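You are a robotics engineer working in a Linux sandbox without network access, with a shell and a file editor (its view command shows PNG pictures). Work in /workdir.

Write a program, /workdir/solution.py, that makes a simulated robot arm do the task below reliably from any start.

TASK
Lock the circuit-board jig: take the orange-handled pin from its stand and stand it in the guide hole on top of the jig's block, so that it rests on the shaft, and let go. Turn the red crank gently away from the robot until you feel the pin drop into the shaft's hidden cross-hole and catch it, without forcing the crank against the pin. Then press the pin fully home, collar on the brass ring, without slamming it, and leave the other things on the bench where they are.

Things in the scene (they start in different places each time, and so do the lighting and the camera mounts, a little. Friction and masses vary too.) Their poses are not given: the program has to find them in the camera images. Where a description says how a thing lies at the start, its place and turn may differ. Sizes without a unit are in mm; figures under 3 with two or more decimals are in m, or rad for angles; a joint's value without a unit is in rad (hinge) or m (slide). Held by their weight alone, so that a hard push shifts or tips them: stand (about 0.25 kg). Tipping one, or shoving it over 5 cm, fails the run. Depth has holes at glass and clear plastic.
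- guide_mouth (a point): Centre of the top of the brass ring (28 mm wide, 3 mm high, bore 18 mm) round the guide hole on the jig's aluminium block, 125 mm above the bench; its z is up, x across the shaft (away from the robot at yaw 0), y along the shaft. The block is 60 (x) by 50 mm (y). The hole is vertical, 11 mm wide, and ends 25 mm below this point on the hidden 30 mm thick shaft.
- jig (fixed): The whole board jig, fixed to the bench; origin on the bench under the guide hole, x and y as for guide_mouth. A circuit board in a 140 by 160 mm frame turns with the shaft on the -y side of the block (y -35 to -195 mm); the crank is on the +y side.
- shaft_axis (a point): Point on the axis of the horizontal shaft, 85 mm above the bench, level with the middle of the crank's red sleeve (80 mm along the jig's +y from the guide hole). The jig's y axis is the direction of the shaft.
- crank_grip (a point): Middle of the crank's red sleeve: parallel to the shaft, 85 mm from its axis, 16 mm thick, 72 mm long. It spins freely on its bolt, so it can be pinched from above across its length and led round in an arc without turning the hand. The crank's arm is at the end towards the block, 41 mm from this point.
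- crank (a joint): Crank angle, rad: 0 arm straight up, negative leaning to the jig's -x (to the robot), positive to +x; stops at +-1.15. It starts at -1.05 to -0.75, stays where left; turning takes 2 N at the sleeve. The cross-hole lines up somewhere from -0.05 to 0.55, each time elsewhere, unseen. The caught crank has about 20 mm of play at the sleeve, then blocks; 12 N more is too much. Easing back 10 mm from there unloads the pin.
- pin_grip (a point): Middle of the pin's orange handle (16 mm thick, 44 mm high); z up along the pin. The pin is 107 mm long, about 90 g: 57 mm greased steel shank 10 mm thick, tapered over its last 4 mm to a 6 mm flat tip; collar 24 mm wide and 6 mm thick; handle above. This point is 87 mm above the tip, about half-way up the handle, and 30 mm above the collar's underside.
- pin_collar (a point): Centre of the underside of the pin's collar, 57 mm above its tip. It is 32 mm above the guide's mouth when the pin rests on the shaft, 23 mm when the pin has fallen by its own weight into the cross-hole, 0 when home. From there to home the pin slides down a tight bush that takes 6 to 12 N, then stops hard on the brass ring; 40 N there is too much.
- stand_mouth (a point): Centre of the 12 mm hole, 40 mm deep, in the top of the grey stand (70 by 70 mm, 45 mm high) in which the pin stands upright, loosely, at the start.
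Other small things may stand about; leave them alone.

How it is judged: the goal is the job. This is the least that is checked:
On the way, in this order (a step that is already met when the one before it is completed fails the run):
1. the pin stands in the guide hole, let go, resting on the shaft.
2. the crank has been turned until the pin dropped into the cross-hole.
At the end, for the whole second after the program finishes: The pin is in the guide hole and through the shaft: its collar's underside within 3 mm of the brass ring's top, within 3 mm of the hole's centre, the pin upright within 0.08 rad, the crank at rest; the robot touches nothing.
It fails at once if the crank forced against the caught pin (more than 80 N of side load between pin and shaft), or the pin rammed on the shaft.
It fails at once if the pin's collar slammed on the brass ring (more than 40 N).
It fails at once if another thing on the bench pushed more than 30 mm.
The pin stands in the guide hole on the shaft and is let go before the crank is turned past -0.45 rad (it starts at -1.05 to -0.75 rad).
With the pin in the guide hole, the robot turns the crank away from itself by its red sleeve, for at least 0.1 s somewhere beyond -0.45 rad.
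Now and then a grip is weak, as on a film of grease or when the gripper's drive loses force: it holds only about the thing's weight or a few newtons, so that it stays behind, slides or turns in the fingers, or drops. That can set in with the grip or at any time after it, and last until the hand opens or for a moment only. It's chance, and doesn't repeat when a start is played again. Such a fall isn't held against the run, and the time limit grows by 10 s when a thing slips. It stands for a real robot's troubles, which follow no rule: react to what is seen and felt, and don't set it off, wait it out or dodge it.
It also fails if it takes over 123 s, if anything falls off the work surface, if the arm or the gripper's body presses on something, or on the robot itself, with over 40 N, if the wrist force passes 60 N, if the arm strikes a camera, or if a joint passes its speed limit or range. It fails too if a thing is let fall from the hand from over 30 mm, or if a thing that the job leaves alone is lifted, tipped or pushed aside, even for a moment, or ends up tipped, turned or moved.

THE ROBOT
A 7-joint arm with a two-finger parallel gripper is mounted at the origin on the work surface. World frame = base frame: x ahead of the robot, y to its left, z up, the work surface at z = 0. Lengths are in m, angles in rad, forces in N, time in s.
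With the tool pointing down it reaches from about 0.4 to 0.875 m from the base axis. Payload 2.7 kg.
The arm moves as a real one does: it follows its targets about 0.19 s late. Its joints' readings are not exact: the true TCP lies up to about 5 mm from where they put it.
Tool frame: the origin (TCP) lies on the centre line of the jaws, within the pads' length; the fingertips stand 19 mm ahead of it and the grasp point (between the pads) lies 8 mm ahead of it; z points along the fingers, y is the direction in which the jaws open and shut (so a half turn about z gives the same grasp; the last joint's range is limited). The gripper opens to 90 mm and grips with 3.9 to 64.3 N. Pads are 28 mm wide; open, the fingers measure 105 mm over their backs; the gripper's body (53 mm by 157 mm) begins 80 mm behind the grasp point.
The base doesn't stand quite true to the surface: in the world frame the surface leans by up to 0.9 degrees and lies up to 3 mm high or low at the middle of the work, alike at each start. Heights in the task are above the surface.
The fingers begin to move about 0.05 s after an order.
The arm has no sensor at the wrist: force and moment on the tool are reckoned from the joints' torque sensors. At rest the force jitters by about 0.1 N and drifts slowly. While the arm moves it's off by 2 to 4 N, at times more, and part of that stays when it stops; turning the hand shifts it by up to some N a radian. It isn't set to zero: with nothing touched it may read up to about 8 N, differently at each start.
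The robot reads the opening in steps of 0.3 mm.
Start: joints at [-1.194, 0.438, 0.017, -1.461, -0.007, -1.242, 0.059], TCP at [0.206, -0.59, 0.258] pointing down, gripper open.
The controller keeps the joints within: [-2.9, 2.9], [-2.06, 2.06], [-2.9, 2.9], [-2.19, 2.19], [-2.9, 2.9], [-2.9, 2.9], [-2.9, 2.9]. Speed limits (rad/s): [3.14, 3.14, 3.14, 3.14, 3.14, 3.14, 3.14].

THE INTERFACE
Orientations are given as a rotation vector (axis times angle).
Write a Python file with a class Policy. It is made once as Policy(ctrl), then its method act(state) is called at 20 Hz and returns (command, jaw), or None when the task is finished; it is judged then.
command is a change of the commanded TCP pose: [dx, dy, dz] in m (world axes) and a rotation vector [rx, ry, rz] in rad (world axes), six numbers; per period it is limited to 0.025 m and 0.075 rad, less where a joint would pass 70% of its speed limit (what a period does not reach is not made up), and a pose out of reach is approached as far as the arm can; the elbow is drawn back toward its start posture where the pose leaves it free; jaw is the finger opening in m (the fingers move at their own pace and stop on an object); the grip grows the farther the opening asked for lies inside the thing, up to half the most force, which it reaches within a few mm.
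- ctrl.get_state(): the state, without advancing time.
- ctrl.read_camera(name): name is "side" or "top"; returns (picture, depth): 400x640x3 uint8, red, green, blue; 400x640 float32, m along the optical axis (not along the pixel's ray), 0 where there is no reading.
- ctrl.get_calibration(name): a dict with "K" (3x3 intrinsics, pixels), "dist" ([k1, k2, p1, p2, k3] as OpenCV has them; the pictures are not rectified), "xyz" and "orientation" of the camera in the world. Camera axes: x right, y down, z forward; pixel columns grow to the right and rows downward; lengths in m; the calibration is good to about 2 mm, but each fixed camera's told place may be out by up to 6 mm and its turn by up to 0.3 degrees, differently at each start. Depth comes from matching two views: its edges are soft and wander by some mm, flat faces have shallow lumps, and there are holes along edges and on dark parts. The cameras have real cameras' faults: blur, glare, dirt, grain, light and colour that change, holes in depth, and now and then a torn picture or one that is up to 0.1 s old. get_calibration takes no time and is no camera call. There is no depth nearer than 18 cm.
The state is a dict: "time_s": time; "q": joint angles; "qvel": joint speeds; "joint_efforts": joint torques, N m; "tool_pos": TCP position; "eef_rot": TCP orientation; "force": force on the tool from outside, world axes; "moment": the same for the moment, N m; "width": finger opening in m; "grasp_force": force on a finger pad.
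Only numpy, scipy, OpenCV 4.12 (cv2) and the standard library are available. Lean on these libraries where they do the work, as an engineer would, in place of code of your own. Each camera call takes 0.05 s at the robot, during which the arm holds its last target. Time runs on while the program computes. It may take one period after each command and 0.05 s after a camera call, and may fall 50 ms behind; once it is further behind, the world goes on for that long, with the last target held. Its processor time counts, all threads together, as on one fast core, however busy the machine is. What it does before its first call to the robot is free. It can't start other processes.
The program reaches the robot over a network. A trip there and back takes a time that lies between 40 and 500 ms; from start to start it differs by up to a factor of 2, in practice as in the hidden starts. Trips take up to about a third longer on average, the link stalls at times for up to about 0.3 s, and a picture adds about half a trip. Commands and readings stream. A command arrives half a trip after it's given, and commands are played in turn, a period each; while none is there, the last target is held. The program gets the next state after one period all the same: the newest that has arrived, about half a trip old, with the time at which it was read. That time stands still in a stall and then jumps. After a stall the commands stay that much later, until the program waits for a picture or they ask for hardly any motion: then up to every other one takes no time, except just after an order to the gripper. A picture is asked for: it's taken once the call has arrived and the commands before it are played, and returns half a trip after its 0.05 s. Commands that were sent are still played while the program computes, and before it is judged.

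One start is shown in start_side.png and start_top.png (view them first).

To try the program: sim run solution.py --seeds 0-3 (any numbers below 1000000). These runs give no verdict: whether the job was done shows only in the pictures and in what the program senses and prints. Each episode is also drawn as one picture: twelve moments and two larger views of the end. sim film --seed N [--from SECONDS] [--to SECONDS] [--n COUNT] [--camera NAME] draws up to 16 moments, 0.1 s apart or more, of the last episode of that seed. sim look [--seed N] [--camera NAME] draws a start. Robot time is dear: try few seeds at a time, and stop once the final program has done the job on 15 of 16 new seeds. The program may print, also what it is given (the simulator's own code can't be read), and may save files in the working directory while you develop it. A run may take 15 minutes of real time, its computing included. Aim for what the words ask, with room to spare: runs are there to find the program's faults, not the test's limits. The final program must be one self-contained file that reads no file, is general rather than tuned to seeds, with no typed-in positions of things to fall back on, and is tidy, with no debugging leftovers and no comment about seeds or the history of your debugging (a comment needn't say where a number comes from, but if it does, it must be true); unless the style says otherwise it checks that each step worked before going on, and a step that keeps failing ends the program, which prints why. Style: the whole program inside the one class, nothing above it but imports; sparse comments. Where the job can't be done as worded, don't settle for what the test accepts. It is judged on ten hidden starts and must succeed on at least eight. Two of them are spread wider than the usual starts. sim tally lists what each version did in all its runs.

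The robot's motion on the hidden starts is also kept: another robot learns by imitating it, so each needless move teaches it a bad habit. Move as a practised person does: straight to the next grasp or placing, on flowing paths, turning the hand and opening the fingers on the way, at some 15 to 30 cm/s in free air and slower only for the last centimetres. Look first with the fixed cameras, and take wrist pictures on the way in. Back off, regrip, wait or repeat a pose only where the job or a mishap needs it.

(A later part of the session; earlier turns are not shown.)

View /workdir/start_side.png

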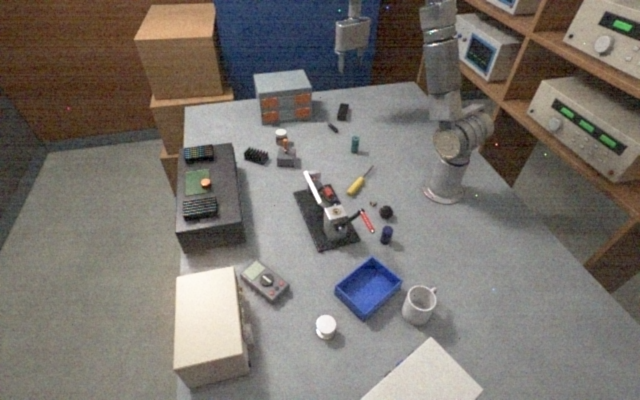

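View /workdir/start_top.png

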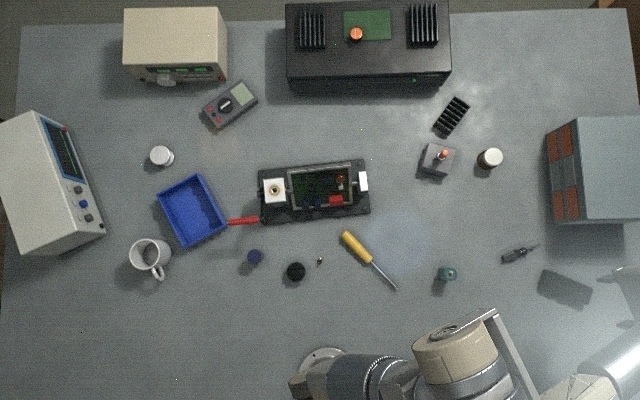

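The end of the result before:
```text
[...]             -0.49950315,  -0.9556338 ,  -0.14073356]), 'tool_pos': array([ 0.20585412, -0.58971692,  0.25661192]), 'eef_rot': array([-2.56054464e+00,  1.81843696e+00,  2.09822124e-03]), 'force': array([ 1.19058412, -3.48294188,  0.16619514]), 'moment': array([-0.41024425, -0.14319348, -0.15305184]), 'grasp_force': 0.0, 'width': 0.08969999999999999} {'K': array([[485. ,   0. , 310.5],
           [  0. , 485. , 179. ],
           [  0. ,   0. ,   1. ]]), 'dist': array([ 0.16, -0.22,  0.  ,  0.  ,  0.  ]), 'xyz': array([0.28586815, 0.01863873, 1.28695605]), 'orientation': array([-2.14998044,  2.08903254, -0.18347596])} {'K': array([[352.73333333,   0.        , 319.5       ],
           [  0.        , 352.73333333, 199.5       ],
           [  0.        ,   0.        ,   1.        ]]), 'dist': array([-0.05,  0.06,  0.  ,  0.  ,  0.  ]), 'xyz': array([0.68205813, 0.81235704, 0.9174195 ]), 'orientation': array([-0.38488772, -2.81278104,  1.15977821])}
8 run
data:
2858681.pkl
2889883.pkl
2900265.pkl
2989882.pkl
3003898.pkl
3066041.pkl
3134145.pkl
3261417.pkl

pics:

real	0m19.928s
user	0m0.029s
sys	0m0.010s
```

```bash
cd /workdir; i=0; for f in 3066041 2889883 3003898 3134145 2900265 2989882 3261417 2858681; do mv data/$f.pkl data/s$i.pkl; i=$((i+1)); done
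cat > v.py <<'E'
import pickle,cv2,numpy as np
D=[pickle.load(open(f'data/s{i}.pkl','rb')) for i in range(8)]
for n in('top','side'):
    ims=[d[n][0][0][...,::-1] for d in D]
    cv2.imwrite(f'pics/all_{n}.png',np.vstack([np.hstack(ims[i:i+2]) for i in range(0,8,2)]))
E
python3 v.py
```

View /workdir/pics/all_top.png

View /workdir/pics/all_side.png

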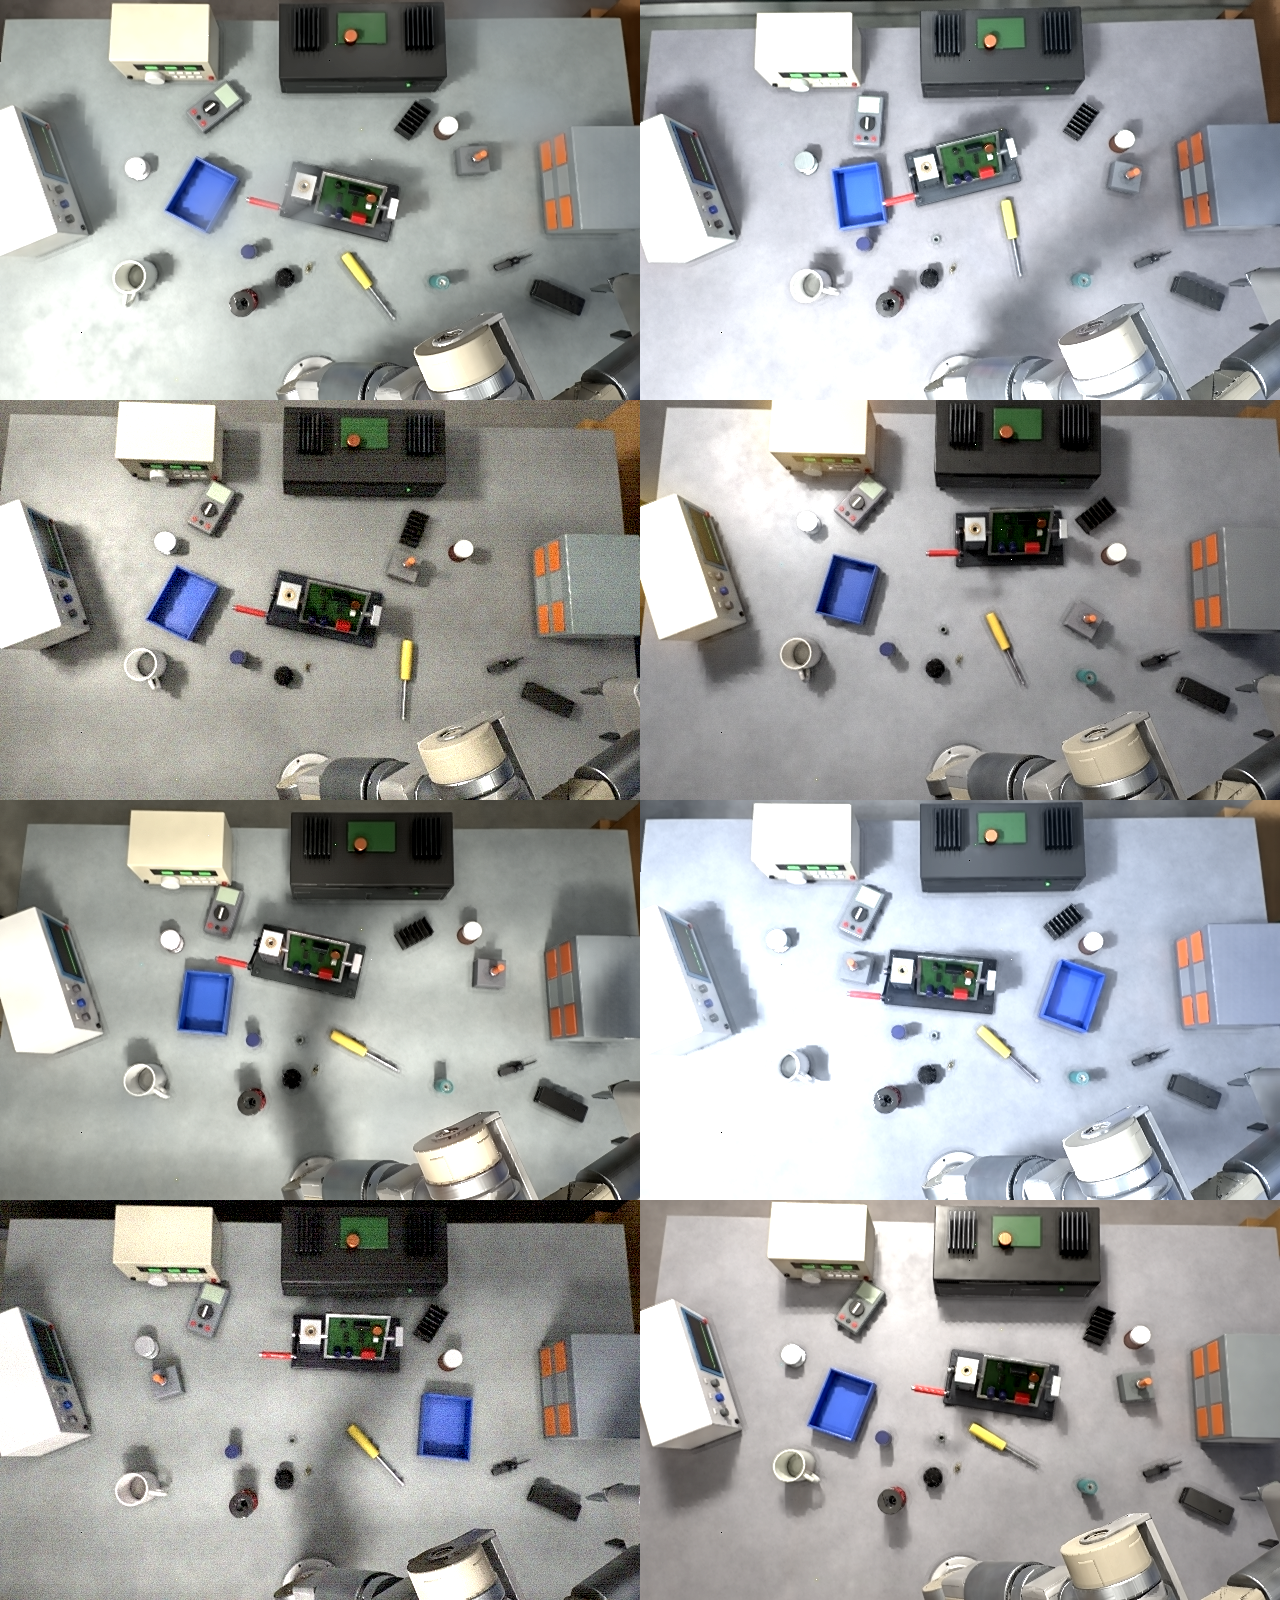

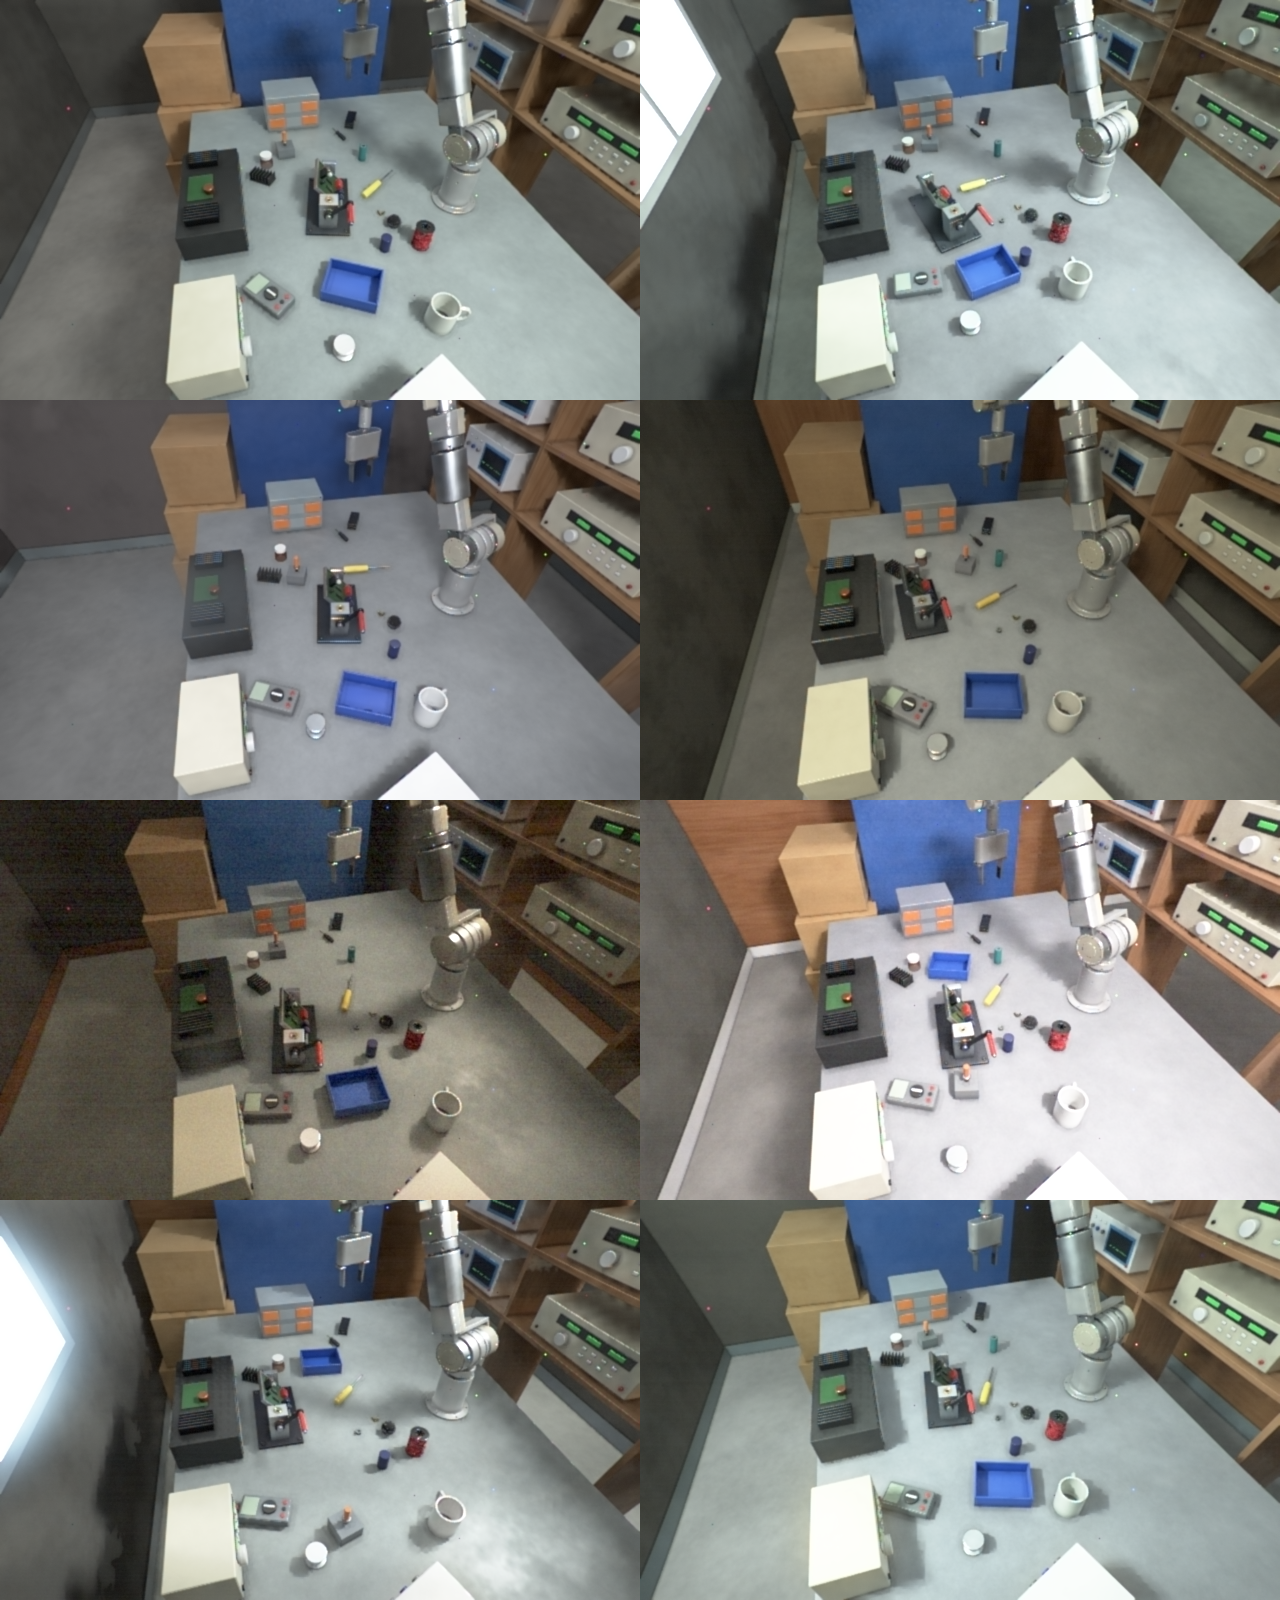

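```bash
cd /workdir; cat > u.py <<'E'
import pickle,cv2,numpy as np
from scipy.spatial.transform import Rotation as Rot
np.set_printoptions(precision=4,suppress=True,linewidth=160)
def load(i): return pickle.load(open(f'data/s{i}.pkl','rb'))
def rays(c):
    u,v=np.meshgrid(np.arange(640.),np.arange(400.))
    p=cv2.undistortPoints(np.dstack([u,v]).reshape(-1,1,2),c['K'],c['dist']).reshape(400,640,2)
    return np.dstack([p,np.ones((400,640))])@Rot.from_rotvec(c['orientation']).as_matrix().T
def cloud(c,d): return c['xyz']+rays(c)*d[...,None]
def proj(c,P):
    R=Rot.from_rotvec(c['orientation']).as_matrix()
    return cv2.projectPoints((np.reshape(P,(-1,3))-c['xyz'])@R,np.zeros(3),np.zeros(3),c['K'],c['dist'])[0].reshape(-1,2)
def plane(P,d):
    m=(d>0)&(abs(P[...,2])<.03)&(P[...,0]>.2)&(P[...,0]<.9)&(abs(P[...,1])<.5)
    Q=P[m];A=np.c_[Q[:,0]-.6,Q[:,1],np.ones(len(Q))];k=np.ones(len(Q),bool)
    for t in(.015,.008,.005,.005):
        w=np.linalg.lstsq(A[k],Q[k,2],rcond=None)[0];r=Q[:,2]-A@w;k=abs(r)<t
    return w,r[k].std()
E
cat > v.py <<'E'
from u import *
ring=[(305,185),(285,167),(289,194),(334,128),(272,143),(263,170),(311,131),(325,170)]
pin=[(478,157),(492,173),(409,162),(449,219),(497,168),(215,165),(160,179),(504,182)]
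rows=[];rows2=[]
for i in range(8):
    d=load(i)
    for n in('top','side'):
        im,z=d[n][0];P=cloud(d[n+'_cal'],z);print(i,n,*plane(P,z),plane(cloud(d[n+'_cal'],d[n][1][1]),d[n][1][1])[0])
    im,z=d['top'][0];c=d['top_cal'];r=rays(c)
    pts=[]
    for (u,v),h in((ring[i],.125),(pin[i],.1)):
        pts.append(c['xyz']+r[v,u]*(h-c['xyz'][2])/r[v,u,2])
    print(pts)
    for n,R in(('top',rows),('side',rows2)):
        im,z=d[n][0];c=d[n+'_cal'];P=cloud(c,z)
        hm=cv2.applyColorMap(np.clip(P[...,2]/.16*255,0,255).astype('u1'),cv2.COLORMAP_TURBO);hm[z==0]=0
        row=[]
        for p,w in zip(pts,(65,25)):
            u,v=proj(c,p)[0].astype(int)
            for a in(im[...,::-1],hm): row.append(cv2.resize(a[v-25:v+40,u-w:u+w],None,fx=5,fy=5,interpolation=cv2.INTER_NEAREST))
        R.append(np.hstack(row))
cv2.imwrite('pics/a.png',np.vstack(rows[:4]));cv2.imwrite('pics/b.png',np.vstack(rows[4:]));cv2.imwrite('pics/c.png',np.vstack(rows2[2:7]))
E
python3 v.py
```

View /workdir/pics/a.png

View /workdir/pics/b.png

View /workdir/pics/c.png

```text
0 top [ 0.0045 -0.0006  0.006 ] 0.002537123409103402 [ 0.0049 -0.0003  0.0062]
0 side [ 0.0004 -0.0002  0.0002] 0.002397840024274327 [ 0.0014 -0.001   0.0005]
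[array([0.4926, 0.025 , 0.125 ]), array([ 0.5637, -0.4006,  0.1   ])]
1 top [ 0.0045  0.0035 -0.0027] 0.002559030443685494 [ 0.0046  0.0036 -0.0027]
1 side [ 0.0026 -0.0038  0.0031] 0.002443965394246145 [ 0.0043 -0.0043  0.0032]
[array([0.5347, 0.0891, 0.125 ]), array([ 0.5137, -0.4239,  0.1   ])]
2 top [ 0.0071 -0.0015  0.008 ] 0.002574927342226516 [ 0.0084 -0.0007  0.0082]
2 side [ 0.0091  0.0003 -0.0039] 0.002418826422789859 [ 0.009  -0.0002 -0.0038]
[array([0.472 , 0.0664, 0.125 ]), array([ 0.5637, -0.2369,  0.1   ])]
3 top [ 0.006  -0.0045  0.0062] 0.0025655810962085268 [ 0.005  -0.0048  0.006 ]
3 side [ 0.0066 -0.0073  0.0078] 0.0024370088976961163 [ 0.0053 -0.0068  0.0076]
[array([ 0.6181, -0.0186,  0.125 ]), array([ 0.3999, -0.3053,  0.1   ])]
4 top [ 0.0059 -0.0015 -0.0104] 0.0025828486589101287 [ 0.0049 -0.0018 -0.0106]
4 side [ 0.0036  0.0006 -0.0039] 0.0024355092700734386 [ 0.0032 -0.0001 -0.0035]
[array([0.5976, 0.1279, 0.125 ]), array([ 0.5437, -0.4323,  0.1   ])]
5 top [ 0.0043 -0.0021  0.001 ] 0.00256277021631991 [ 0.0043 -0.0019  0.001 ]
5 side [ 0.0069 -0.0021 -0.0009] 0.0024002357308236994 [ 0.0054 -0.0012 -0.0013]
[array([0.5206, 0.1314, 0.125 ]), array([0.5394, 0.2519, 0.1   ])]
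6 top [ 0.0067 -0.0076  0.0109] 0.002545098183790053 [ 0.0067 -0.0067  0.0112]
6 side [ 0.0107 -0.004   0.0005] 0.00236511111051398 [ 0.0115 -0.0044  0.0007]
[array([0.6312, 0.0098, 0.125 ]), array([0.5096, 0.3798, 0.1   ])]
7 top [ 0.0083 -0.0024 -0.0004] 0.002548263976830896 [ 0.0095 -0.0025 -0.0002]
7 side [ 0.0049 -0.0028  0.003 ] 0.0024078093343462377 [ 0.0068 -0.0036  0.0034]
[array([0.5254, 0.0005, 0.125 ]), array([ 0.5124, -0.4348,  0.1   ])]
```

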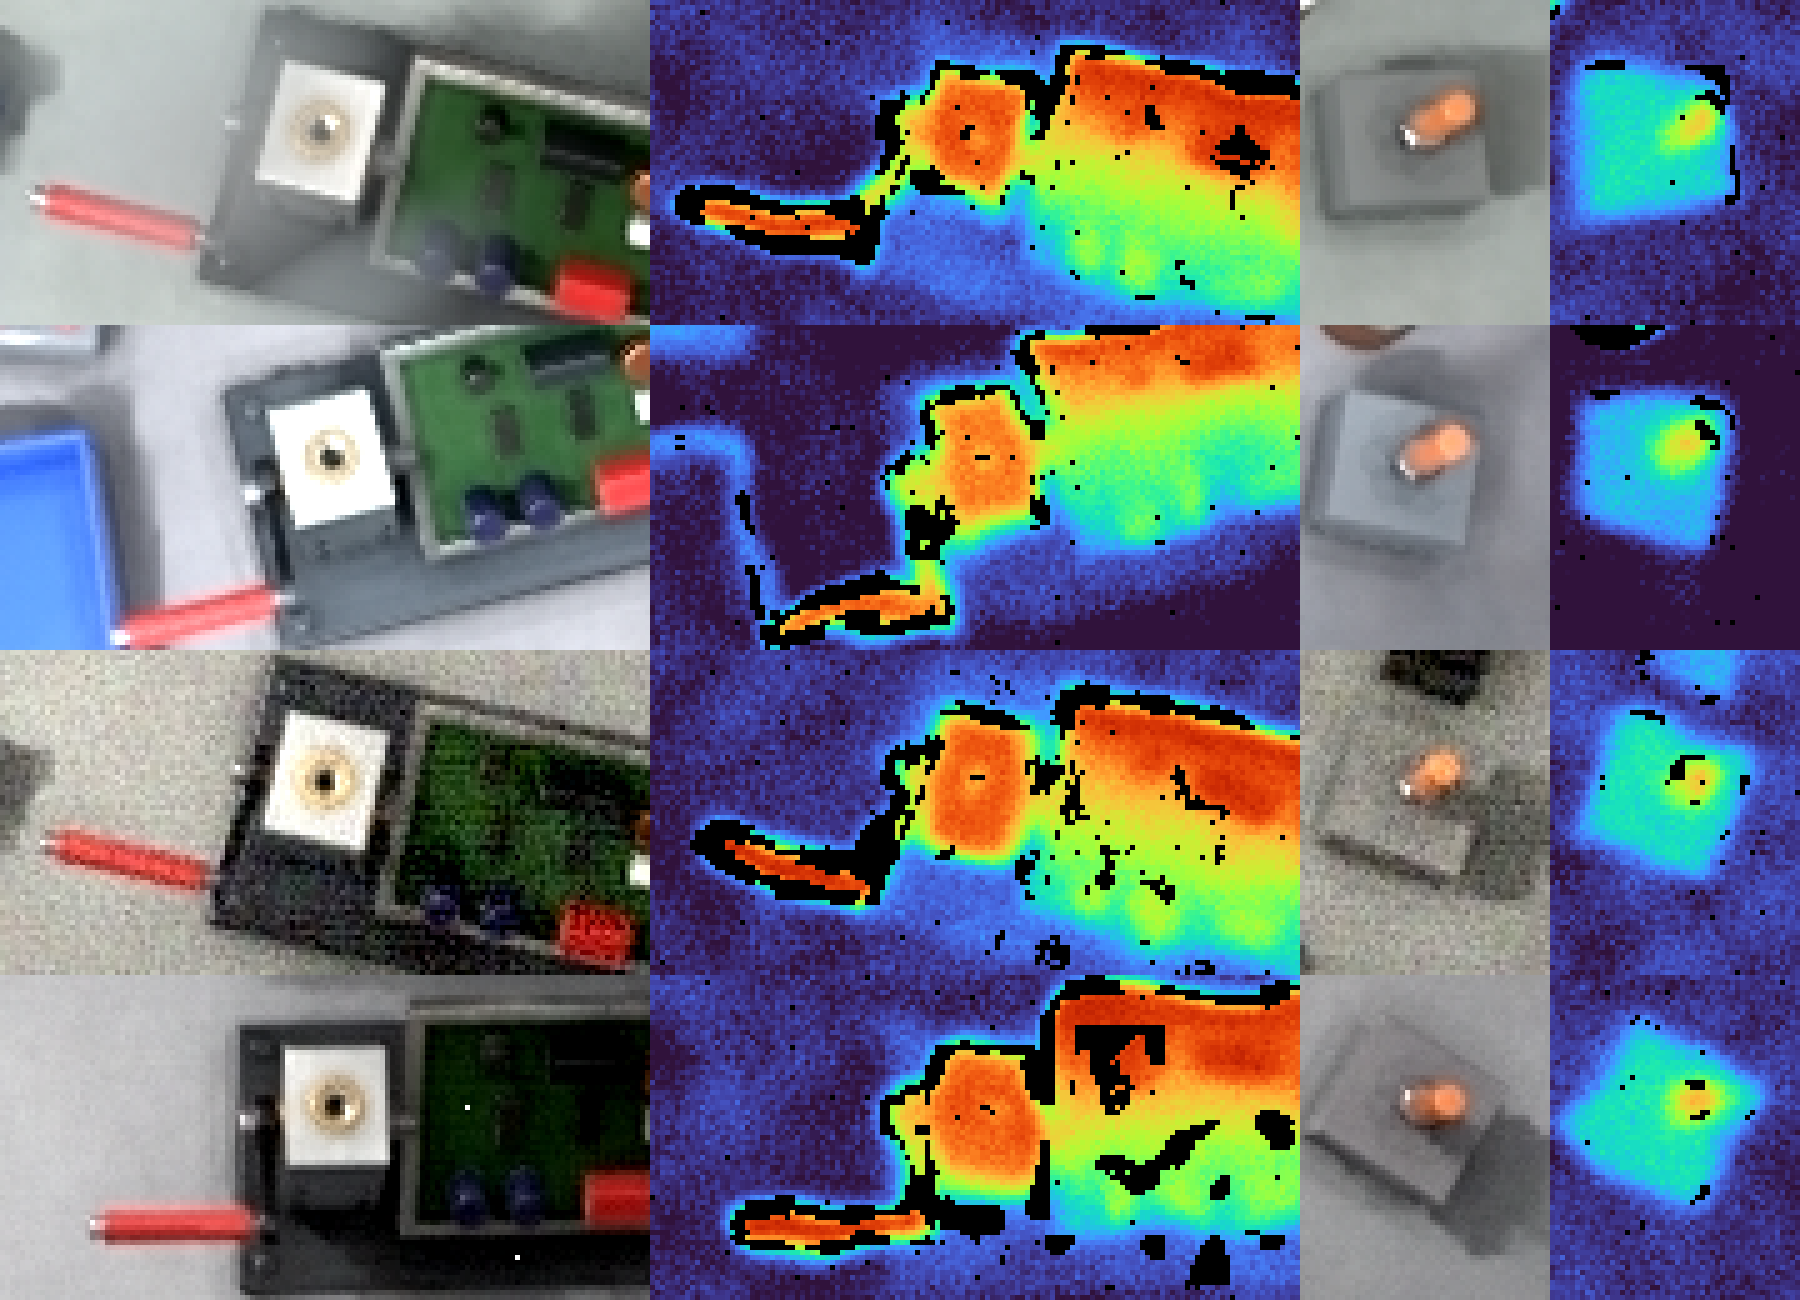

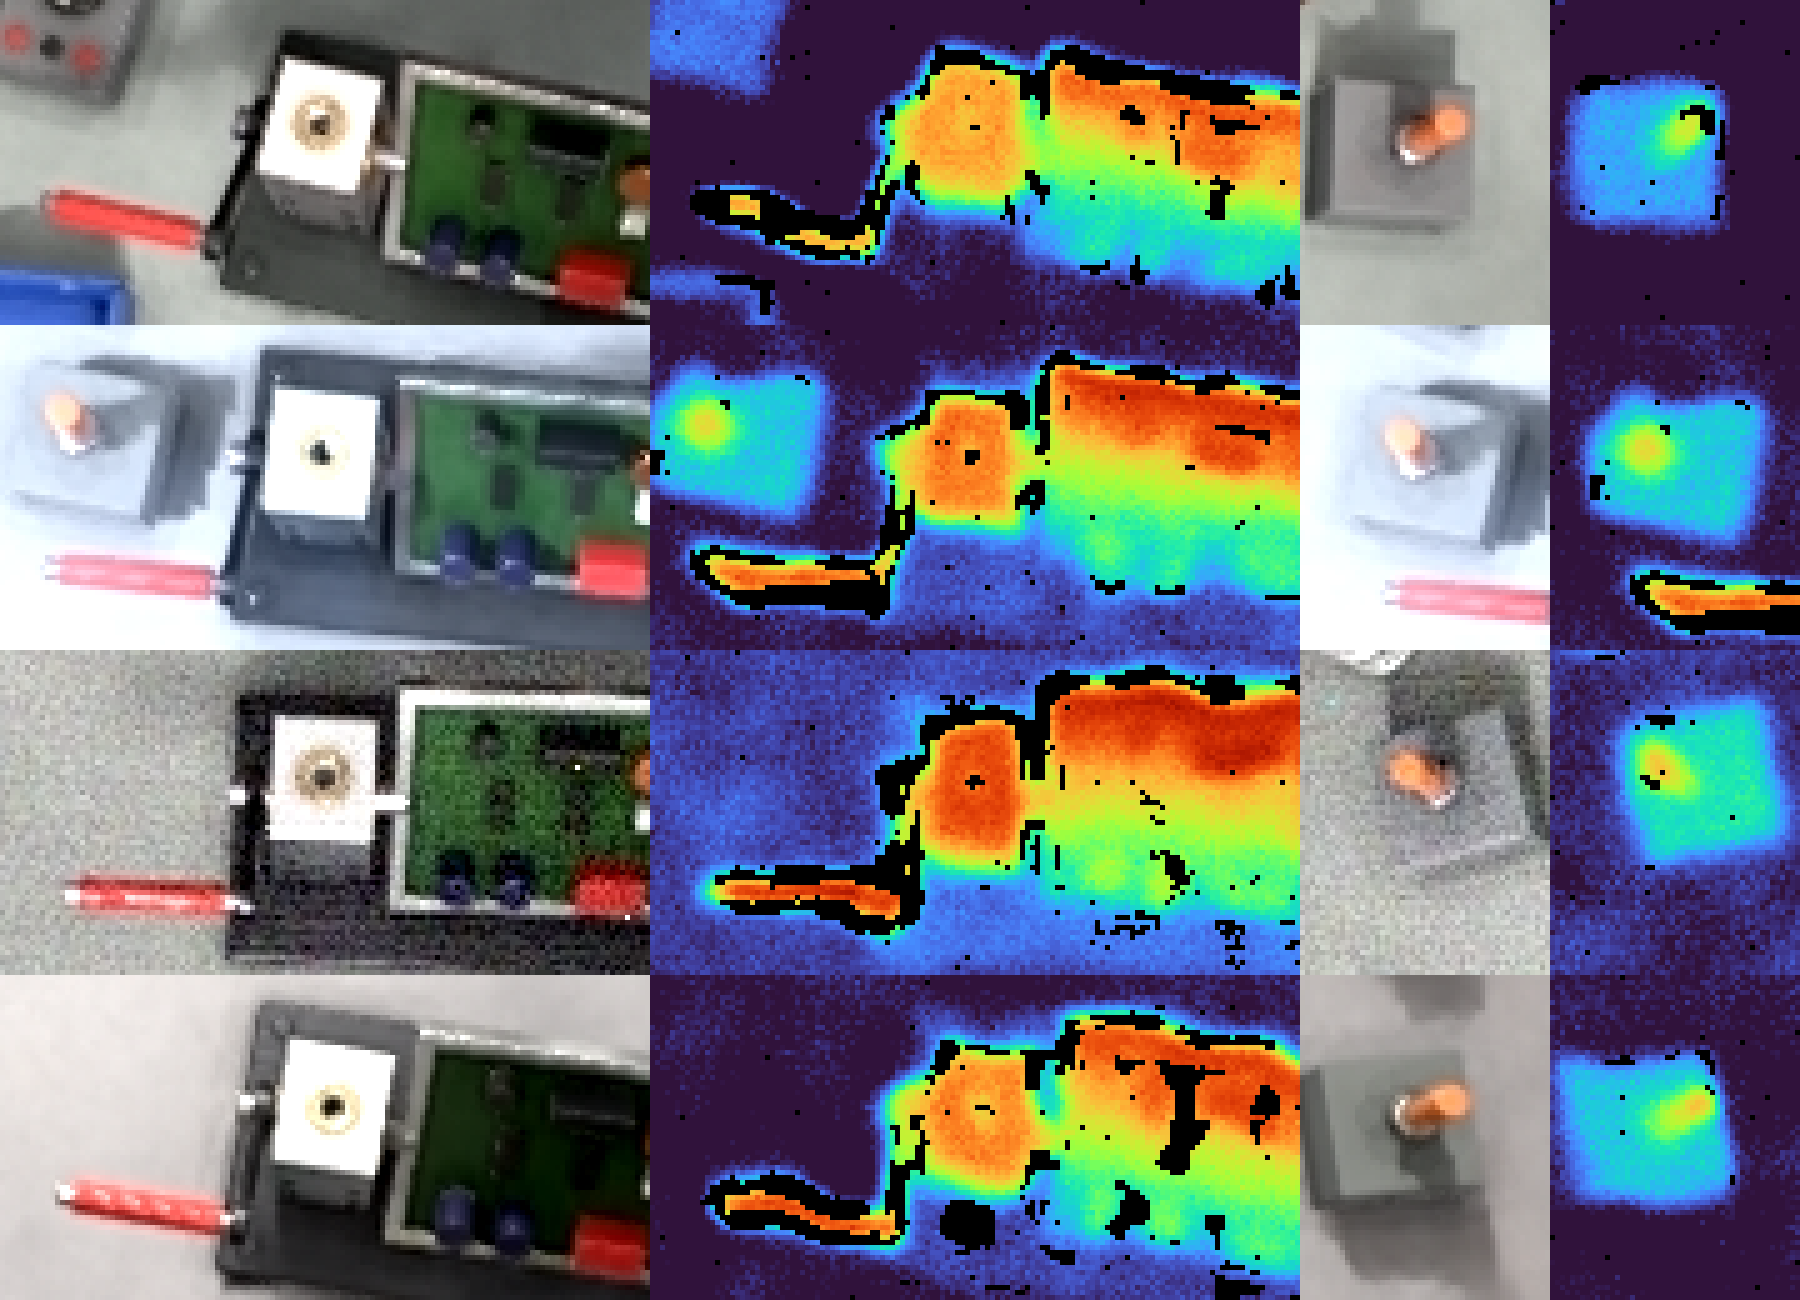

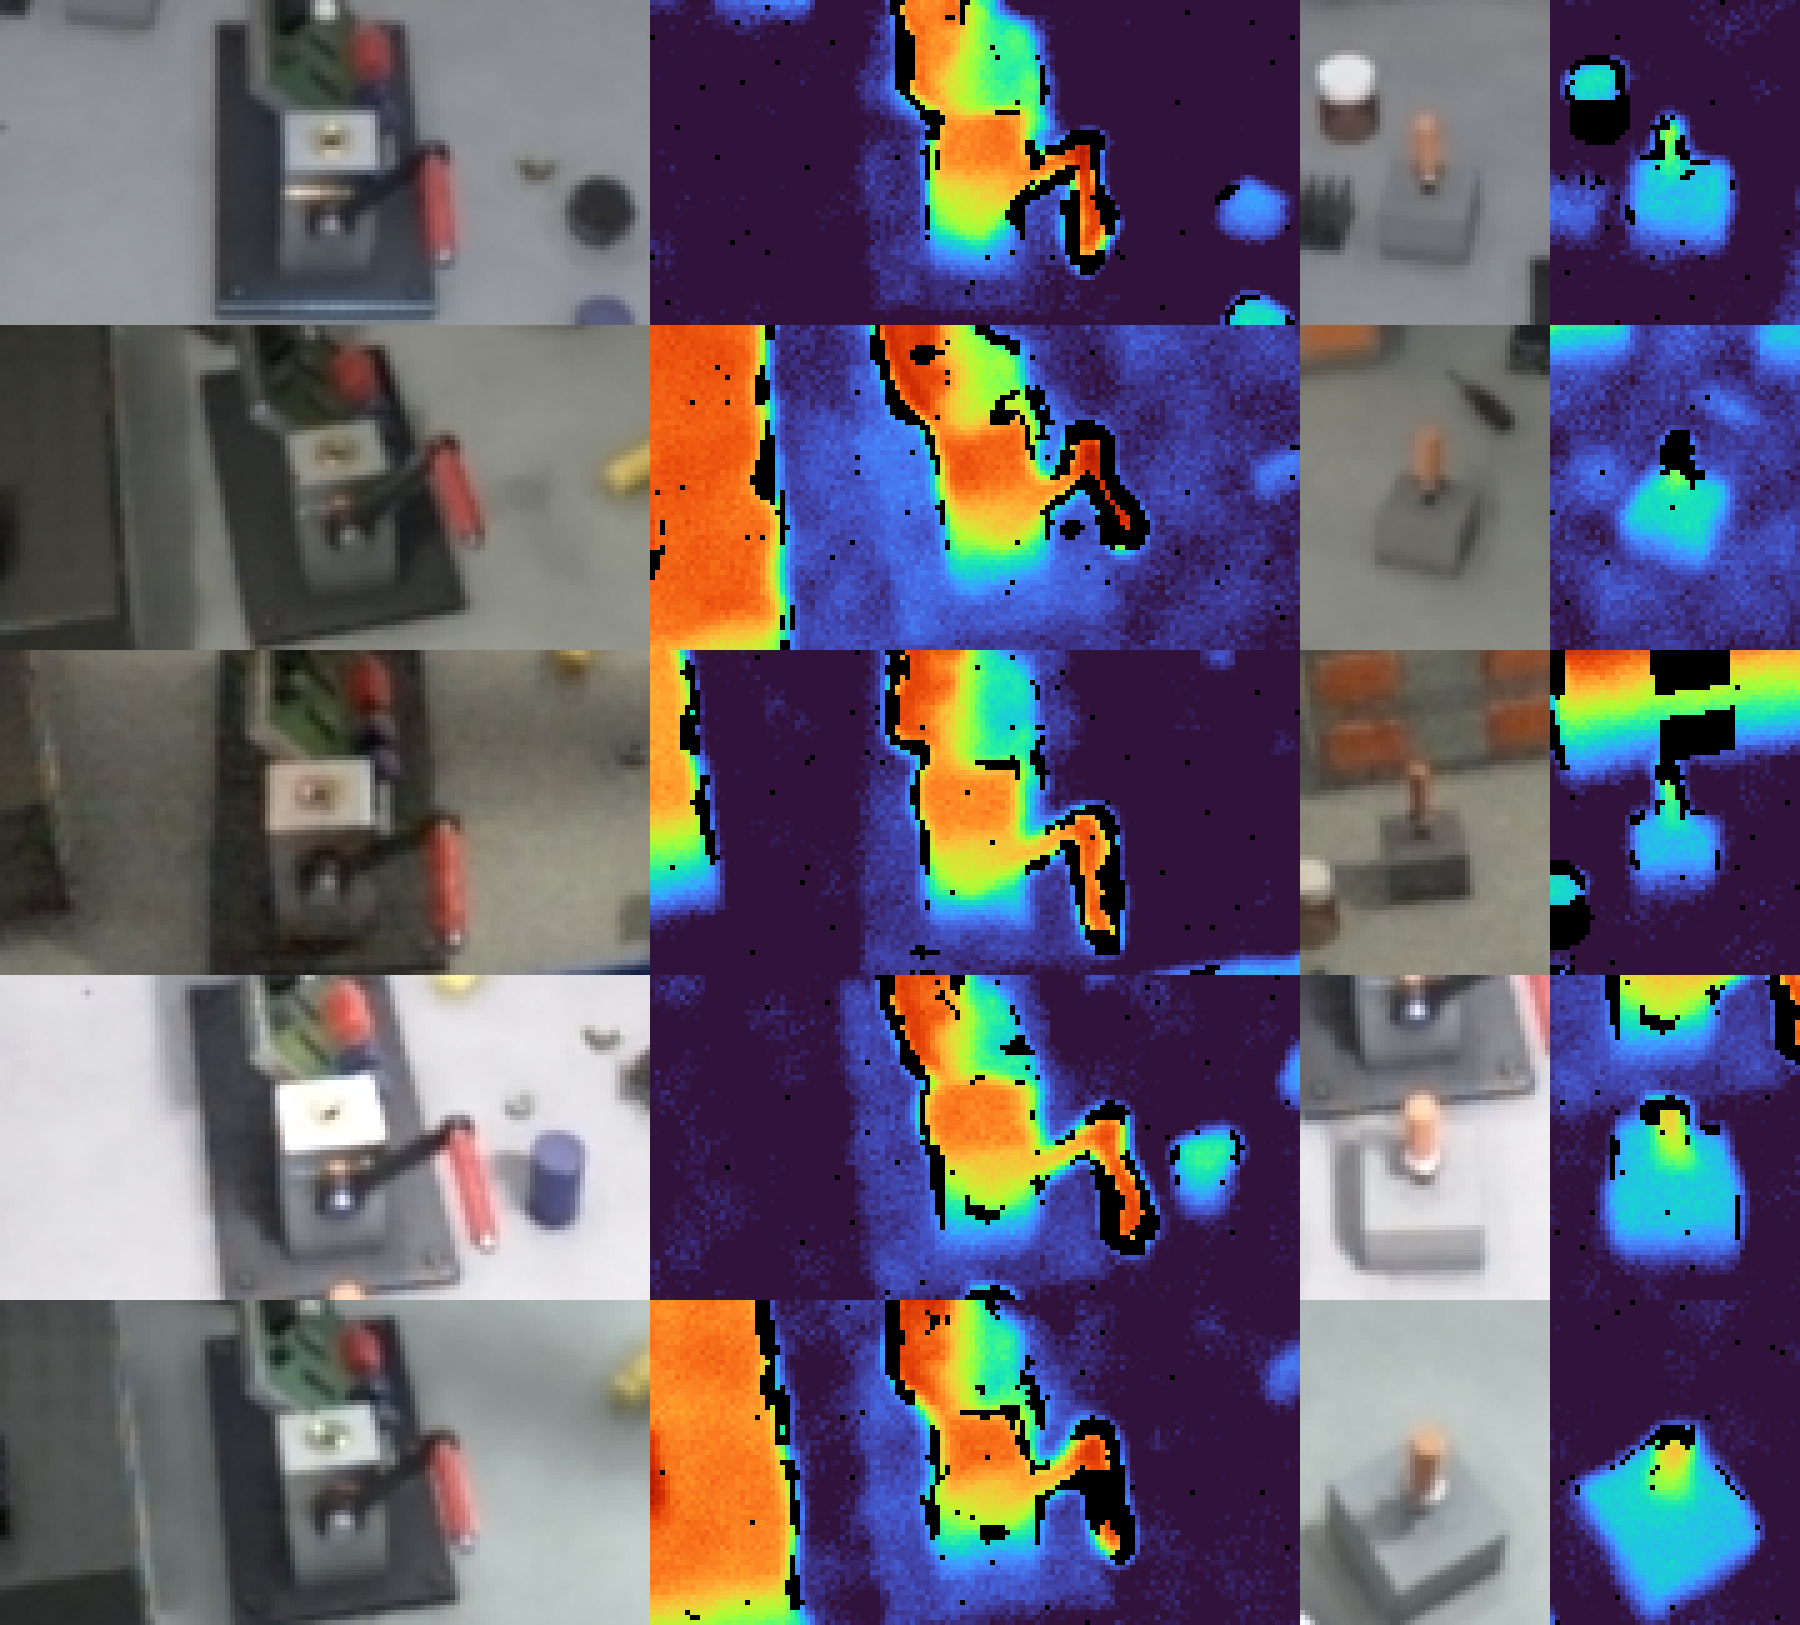

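```bash
cd /workdir; cat > base.py <<'E'
import cv2
import numpy as np
from scipy import ndimage, optimize
from scipy.spatial.transform import Rotation


class Policy:
    DT = 0.05
    UP = np.array([0.0, 0.0, 1.0])
    CAMERAS = ("top", "side")

    def __init__(self, ctrl):
        self.ctrl = ctrl
        self.cams = {name: self.make_camera(ctrl.get_calibration(name)) for name in self.CAMERAS}
        self.steps = self.job()

    def make_camera(self, cal):
        rot = Rotation.from_rotvec(cal["orientation"]).as_matrix()
        grid = np.dstack(np.meshgrid(np.arange(640.0), np.arange(400.0))).reshape(-1, 1, 2)
        flat = cv2.undistortPoints(grid, cal["K"], cal["dist"]).reshape(400, 640, 2)
        rays = np.dstack([flat, np.ones((400, 640))]) @ rot.T
        return dict(K=cal["K"], dist=cal["dist"], rot=rot, pos=np.array(cal["xyz"], float), rays=rays.astype(np.float32))

    def project(self, name, points):
        cam = self.cams[name]
        local = (np.reshape(points, (-1, 3)) - cam["pos"]) @ cam["rot"]
        return cv2.projectPoints(local, np.zeros(3), np.zeros(3), cam["K"], cam["dist"])[0].reshape(-1, 2)

    def at_height(self, name, rays, z):
        pos = self.cams[name]["pos"]
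        return pos + rays * (z - pos[2]) / rays[..., 2:]

    def picture(self, name):
        rgb, depth = self.ctrl.read_camera(name)
        r, g, b = cv2.split(cv2.GaussianBlur(rgb.astype(np.float32), (0, 0), 0.7))
        return dict(depth=depth, light=(r + g + b) / 765, red=(r - g) / (r + 30), orange=(r - b) / (r + 30), rgb=rgb)

    def cloud(self, name, depth):
        """Points with z as the height above the bench; nan where there is no depth."""
        cam = self.cams[name]
        points = cam["pos"] + cam["rays"] * np.where(depth > 0, depth, np.nan)[..., None]
        near = points[::4, ::4].reshape(-1, 3)
        near = near[abs(near[:, 2]) < 0.03]
        basis = np.c_[near[:, :2], np.ones(len(near))]
        plane = np.array([0, 0, np.median(near[:, 2])])
        for band in (0.012, 0.006):
            keep = abs(near[:, 2] - basis @ plane) < band
            plane = np.linalg.lstsq(basis[keep], near[keep, 2], rcond=None)[0]
        points[..., 2] -= points[..., :2] @ plane[:2] + plane[2]
        self.plane = plane
        return points

    def cylinder(self, centre, axis, radius, length):
        u = np.cross(axis, np.eye(3)[np.argmin(abs(axis))])
        u /= np.linalg.norm(u)
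        turn = np.linspace(0, 2 * np.pi, 16, endpoint=False)[:, None]
        rim = centre + radius * (np.cos(turn) * u + np.sin(turn) * np.cross(axis, u))
        return np.vstack([rim - axis * length / 2, rim + axis * length / 2])

    def outline(self, name, points):
        hull = cv2.convexHull(self.project(name, points).astype(np.float32))[:, 0].astype(float)
        edges = np.roll(hull, -1, 0) - hull
        lengths = np.linalg.norm(edges, axis=1) + 1e-9
        share = (np.arange(12)[:, None, None] + 0.5) / 12
        inward = np.c_[-edges[:, 1], edges[:, 0]] / lengths[:, None]
        return (hull + share * edges).reshape(-1, 2), np.tile(inward, (12, 1)), np.tile(lengths, 12) / lengths.sum() / 12

    def contrast(self, image, outline, shifts=np.zeros((1, 2))):
        at, inward, weight = outline
        at = at + shifts[:, None]
        inner, outer = (ndimage.map_coordinates(image, (at + s * inward).T[::-1], order=1, mode="nearest") for s in (1.2, -1.2))
        return weight @ np.arcsinh((inner - outer) / 0.1) * 0.1

    def fit(self, score, start, steps):
        start, steps = np.array(start, float), np.array(steps, float)
        simplex = np.vstack([np.zeros(len(start)), np.eye(len(start))])
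        best = optimize.minimize(lambda v: -score(start + v * steps), simplex[0], method="Nelder-Mead",
                                 options=dict(initial_simplex=simplex, xatol=0.05, fatol=1e-3))
        return start + best.x * steps, -best.fun

    def search(self, name, image, points, reach):
        """Level shift of a convex body that best puts its outline on the picture's edges."""
        span = np.arange(-reach, reach + 1e-6, 0.002)
        moves = np.dstack(np.meshgrid(span, span, 0.0)).reshape(-1, 3)
        middle = points.mean(0)
        outline, origin = self.outline(name, points), self.project(name, middle)
        rough = moves[np.argmax(self.contrast(image, outline, self.project(name, middle + moves) - origin))]
        move, score = self.fit(lambda v: self.contrast(image, outline, self.project(name, middle + [*v, 0]) - origin)[0], rough[:2], [0.001, 0.001])
        return np.r_[move, 0], score

    def axes(self, yaw):
        return np.array([np.cos(yaw), np.sin(yaw), 0]), np.array([-np.sin(yaw), np.cos(yaw), 0])

    def block(self, mouth, yaw):
        across, along = self.axes(yaw)
        return np.array([mouth + i * 0.03 * across + j * 0.025 * along - 0.003 * self.UP for i in (-1, 1) for j in (-1, 1)])

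    def sleeve_centre(self, mouth, yaw, angle):
        across, along = self.axes(yaw)
        return mouth + 0.08 * along + 0.085 * np.sin(angle) * across + (0.085 * np.cos(angle) - 0.04) * self.UP

    def sleeve(self, mouth, yaw, angle):
        return self.cylinder(self.sleeve_centre(mouth, yaw, angle), self.axes(yaw)[1], 0.008, 0.072)

    def blobs(self, image, levels, smallest, largest):
        for level in levels:
            count, labels, stats, _ = cv2.connectedComponentsWithStats((image > level).astype(np.uint8))
            for i, (x, y, w, h, area) in enumerate(stats):
                if i and smallest <= area <= largest:
                    rows, cols = np.nonzero(labels[y:y + h, x:x + w] == i)
                    yield rows + y, cols + x

    def find_jig(self, views, points):
        top, found = views["top"], []
        for blob in self.blobs(top["red"] - np.median(top["red"][::4, ::4]), (0.25, 0.1), 70, 500):
            flat = self.at_height("top", self.cams["top"]["rays"][blob], 0.138)
            spread, directions = np.linalg.eigh(np.cov(flat[:, :2].T))
            width, length = np.sqrt(12 * spread)
            if not (0.045 < length < 0.1 and width < 0.03):
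                continue
            for along in (directions[:, 1], -directions[:, 1]):
                yaw = np.arctan2(-along[0], along[1])
                mouth = flat.mean(0) - self.sleeve_centre(np.zeros(3), yaw, -0.9)
                mouth[2] = 0.125
                u, v = np.clip(self.project("top", mouth)[0].astype(int), 6, None)
                if np.sum(abs(points[v - 6:v + 7, u - 6:u + 7, 2] - 0.122) < 0.015) < 50:
                    continue
                move, score = self.search("top", top["light"], self.block(mouth, yaw), 0.02)
                found.append((score, mouth + move, yaw))
        if not found:
            return None
        _, mouth, yaw = max(found, key=lambda f: f[0])
        move, s2 = self.search("side", views["side"]["light"], self.block(mouth, yaw), 0.022)
        mouths = dict(top=mouth, side=mouth + move)

        def score(v):
            return sum(self.contrast(views[n]["red"], self.outline(n, self.sleeve(mouths[n], *v)))[0]
                       + self.contrast(views[n]["light"], self.outline(n, self.block(mouths[n], v[0])))[0] for n in views)
        angle = max(np.arange(-1.15, -0.6, 0.06), key=lambda a: score((yaw, a)))
        (yaw, angle), s = self.fit(score, (yaw, angle), (0.02, 0.04))
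        for n in views:
            move, s = self.search(n, views[n]["light"], self.block(mouths[n], yaw), 0.002)
            mouths[n] = mouths[n] + move
        return mouths, yaw, angle

    def find_pin_in_stand(self, views, points):
        top, found = views["top"], []
        for blob in self.blobs(top["orange"] - np.median(top["orange"][::4, ::4]), (0.3, 0.12), 15, 250):
            centre = self.at_height("top", self.cams["top"]["rays"][blob], 0.09).mean(0)
            v, u = (max(int(b.mean()), 40) for b in blob)
            near = points[v - 40:v + 40, u - 40:u + 40].reshape(-1, 3)
            radius = np.linalg.norm(near[:, :2] - centre[:2], axis=1)
            on, off = near[(radius > 0.016) & (radius < 0.03), 2], near[(radius > 0.055) & (radius < 0.07), 2]
            if min(len(on), len(off)) > 50:
                found.append((np.mean(abs(on - 0.045) < 0.01) * np.mean(off < 0.025), centre))
        self.dbg = sorted([round(f[0],2) for f in found])[::-1][:4]
        score, centre = max(found, key=lambda f: f[0], default=(0, None))
        if score < 0.3:
            return None
        return centre + self.search("top", top["orange"], self.cylinder(centre, self.UP, 0.008, 0.044), 0.008)[0]
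E
cat > t.py <<'E'
from u import *
import time
from base import Policy
class C:
    def __init__(s,d): s.d=d;s.k=0
    def get_calibration(s,n): return s.d[n+'_cal']
    def read_camera(s,n): return s.d[n][s.k]
Policy.job=lambda s:None
for i in range(8):
    c=C(load(i));p=Policy(c)
    for c.k in range(3):
        t=time.process_time()
        V={n:p.picture(n) for n in p.CAMERAS};P=p.cloud('top',V['top']['depth'])
        m,yaw,a=p.find_jig(V,P);pin=p.find_pin_in_stand(V,P)
        d=m['side']-m['top']
        mv,s=p.search('side',V['side']['orange'],p.cylinder(pin+d,p.UP,.008,.044),.008)
        print(i,m['top'][:2],d[:2],'%.3f %.3f'%(yaw,a),pin[:2],(mv+d)[:2],'%.2f'%s,np.array(p.dbg),'%.2f'%(time.process_time()-t))
E
python3 t.py
```

```text
0 [0.491  0.0283] [-0.0056  0.0008] -0.233 -0.847 [ 0.5715 -0.4116] [-0.0052  0.0118] 0.11 [0.95 0.95 0.15 0.04] 0.07
0 [0.491  0.0282] [-0.0056  0.0008] -0.233 -0.847 [ 0.5715 -0.4117] [-0.0052  0.0117] 0.11 [0.95 0.95 0.18 0.05] 0.07
0 [0.491  0.0282] [-0.0056  0.0008] -0.233 -0.847 [ 0.5715 -0.4117] [-0.0052  0.0118] 0.11 [0.97 0.97 0.12 0.05] 0.06
1 [0.535  0.0873] [ 0.0054 -0.0106] 0.245 -0.845 [ 0.5179 -0.4313] [ 0.0028 -0.0093] 0.11 [0.85 0.84 0.13 0.07] 0.06
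1 [0.535  0.0873] [ 0.0053 -0.0106] 0.244 -0.846 [ 0.5181 -0.4314] [ 0.003  -0.0076] 0.11 [0.94 0.94 0.17 0.09] 0.06
1 [0.535  0.0873] [ 0.0054 -0.0106] 0.245 -0.846 [ 0.518  -0.4314] [ 0.0024 -0.0112] 0.11 [0.83 0.82 0.1  0.09] 0.06
2 [0.4708 0.0674] [0.003  0.0054] -0.199 -0.785 [ 0.5667 -0.2422] [0.0021 0.0107] 0.12 [0.91 0.91 0.17 0.12] 0.06
2 [0.4709 0.0674] [0.0029 0.0054] -0.198 -0.783 [ 0.5656 -0.242 ] [0.0031 0.0104] 0.12 [0.89 0.88 0.12 0.11] 0.06
2 [0.4708 0.0675] [0.003  0.0054] -0.197 -0.781 [ 0.5669 -0.2422] [0.0018 0.0106] 0.12 [0.91 0.91 0.15 0.06] 0.06
3 [ 0.6171 -0.0202] [-0.0026 -0.0028] 0.062 -0.809 [ 0.4013 -0.3121] [-0.0036 -0.0015] 0.11 [0.89 0.89 0.17 0.17] 0.06
3 [ 0.6171 -0.0202] [-0.0026 -0.0028] 0.062 -0.809 [ 0.4012 -0.3119] [-0.0035 -0.0019] 0.11 [0.9  0.89 0.21 0.07] 0.06
3 [ 0.6171 -0.0202] [-0.0027 -0.0028] 0.063 -0.807 [ 0.4011 -0.3121] [-0.0035 -0.0019] 0.11 [0.89 0.89 0.24 0.1 ] 0.07
4 [0.5994 0.1321] [0.0046 0.0014] -0.206 -0.970 [ 0.5452 -0.4386] [0.0094 0.014 ] 0.07 [0.91 0.91 0.16 0.12] 0.07
4 [0.5994 0.132 ] [0.0046 0.0012] -0.204 -0.967 [ 0.5453 -0.4386] [0.0094 0.0142] 0.08 [0.87 0.87 0.18 0.15] 0.06
4 [0.5994 0.132 ] [0.0048 0.0014] -0.201 -0.965 [ 0.5453 -0.4386] [0.0096 0.0137] 0.09 [0.87 0.86 0.1  0.09] 0.07
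5 [0.5205 0.1351] [ 0.0015 -0.0013] -0.088 -0.934 [0.5481 0.2627] [-0.0035 -0.0078] 0.11 [0.74 0.72 0.33 0.15] 0.06
5 [0.5205 0.1351] [ 0.0016 -0.0013] -0.088 -0.936 [0.5481 0.2626] [-0.0034 -0.0077] 0.11 [0.79 0.76 0.29 0.16] 0.06
5 [0.5205 0.1351] [ 0.0016 -0.0013] -0.088 -0.934 [0.5481 0.2627] [-0.0034 -0.0077] 0.11 [0.82 0.8  0.34 0.15] 0.07
6 [0.6311 0.0122] [0.0013 0.0002] -0.021 -0.890 [0.5139 0.3871] [0.0014 0.0015] 0.12 [0.91 0.91 0.11 0.1 ] 0.09
6 [0.6311 0.0121] [0.0014 0.0003] -0.021 -0.891 [0.5139 0.3871] [0.0016 0.002 ] 0.12 [0.96 0.96 0.15 0.15] 0.07
6 [0.631  0.0122] [0.0014 0.0003] -0.018 -0.885 [0.5137 0.3869] [0.0019 0.0022] 0.12 [0.96 0.96 0.17 0.11] 0.08
7 [ 0.5264 -0.0021] [ 0.0022 -0.0007] -0.124 -0.877 [ 0.5151 -0.4413] [0.0005 0.003 ] 0.11 [0.93 0.93 0.08 0.08] 0.07
7 [ 0.5264 -0.0021] [ 0.0022 -0.0007] -0.124 -0.879 [ 0.5151 -0.4413] [0.0007 0.0036] 0.11 [0.87 0.87 0.1  0.08] 0.06
7 [ 0.5264 -0.0021] [ 0.0022 -0.0007] -0.123 -0.879 [ 0.5151 -0.4414] [0.0007 0.0037] 0.11 [0.96 0.96 0.1  0.06] 0.06
```

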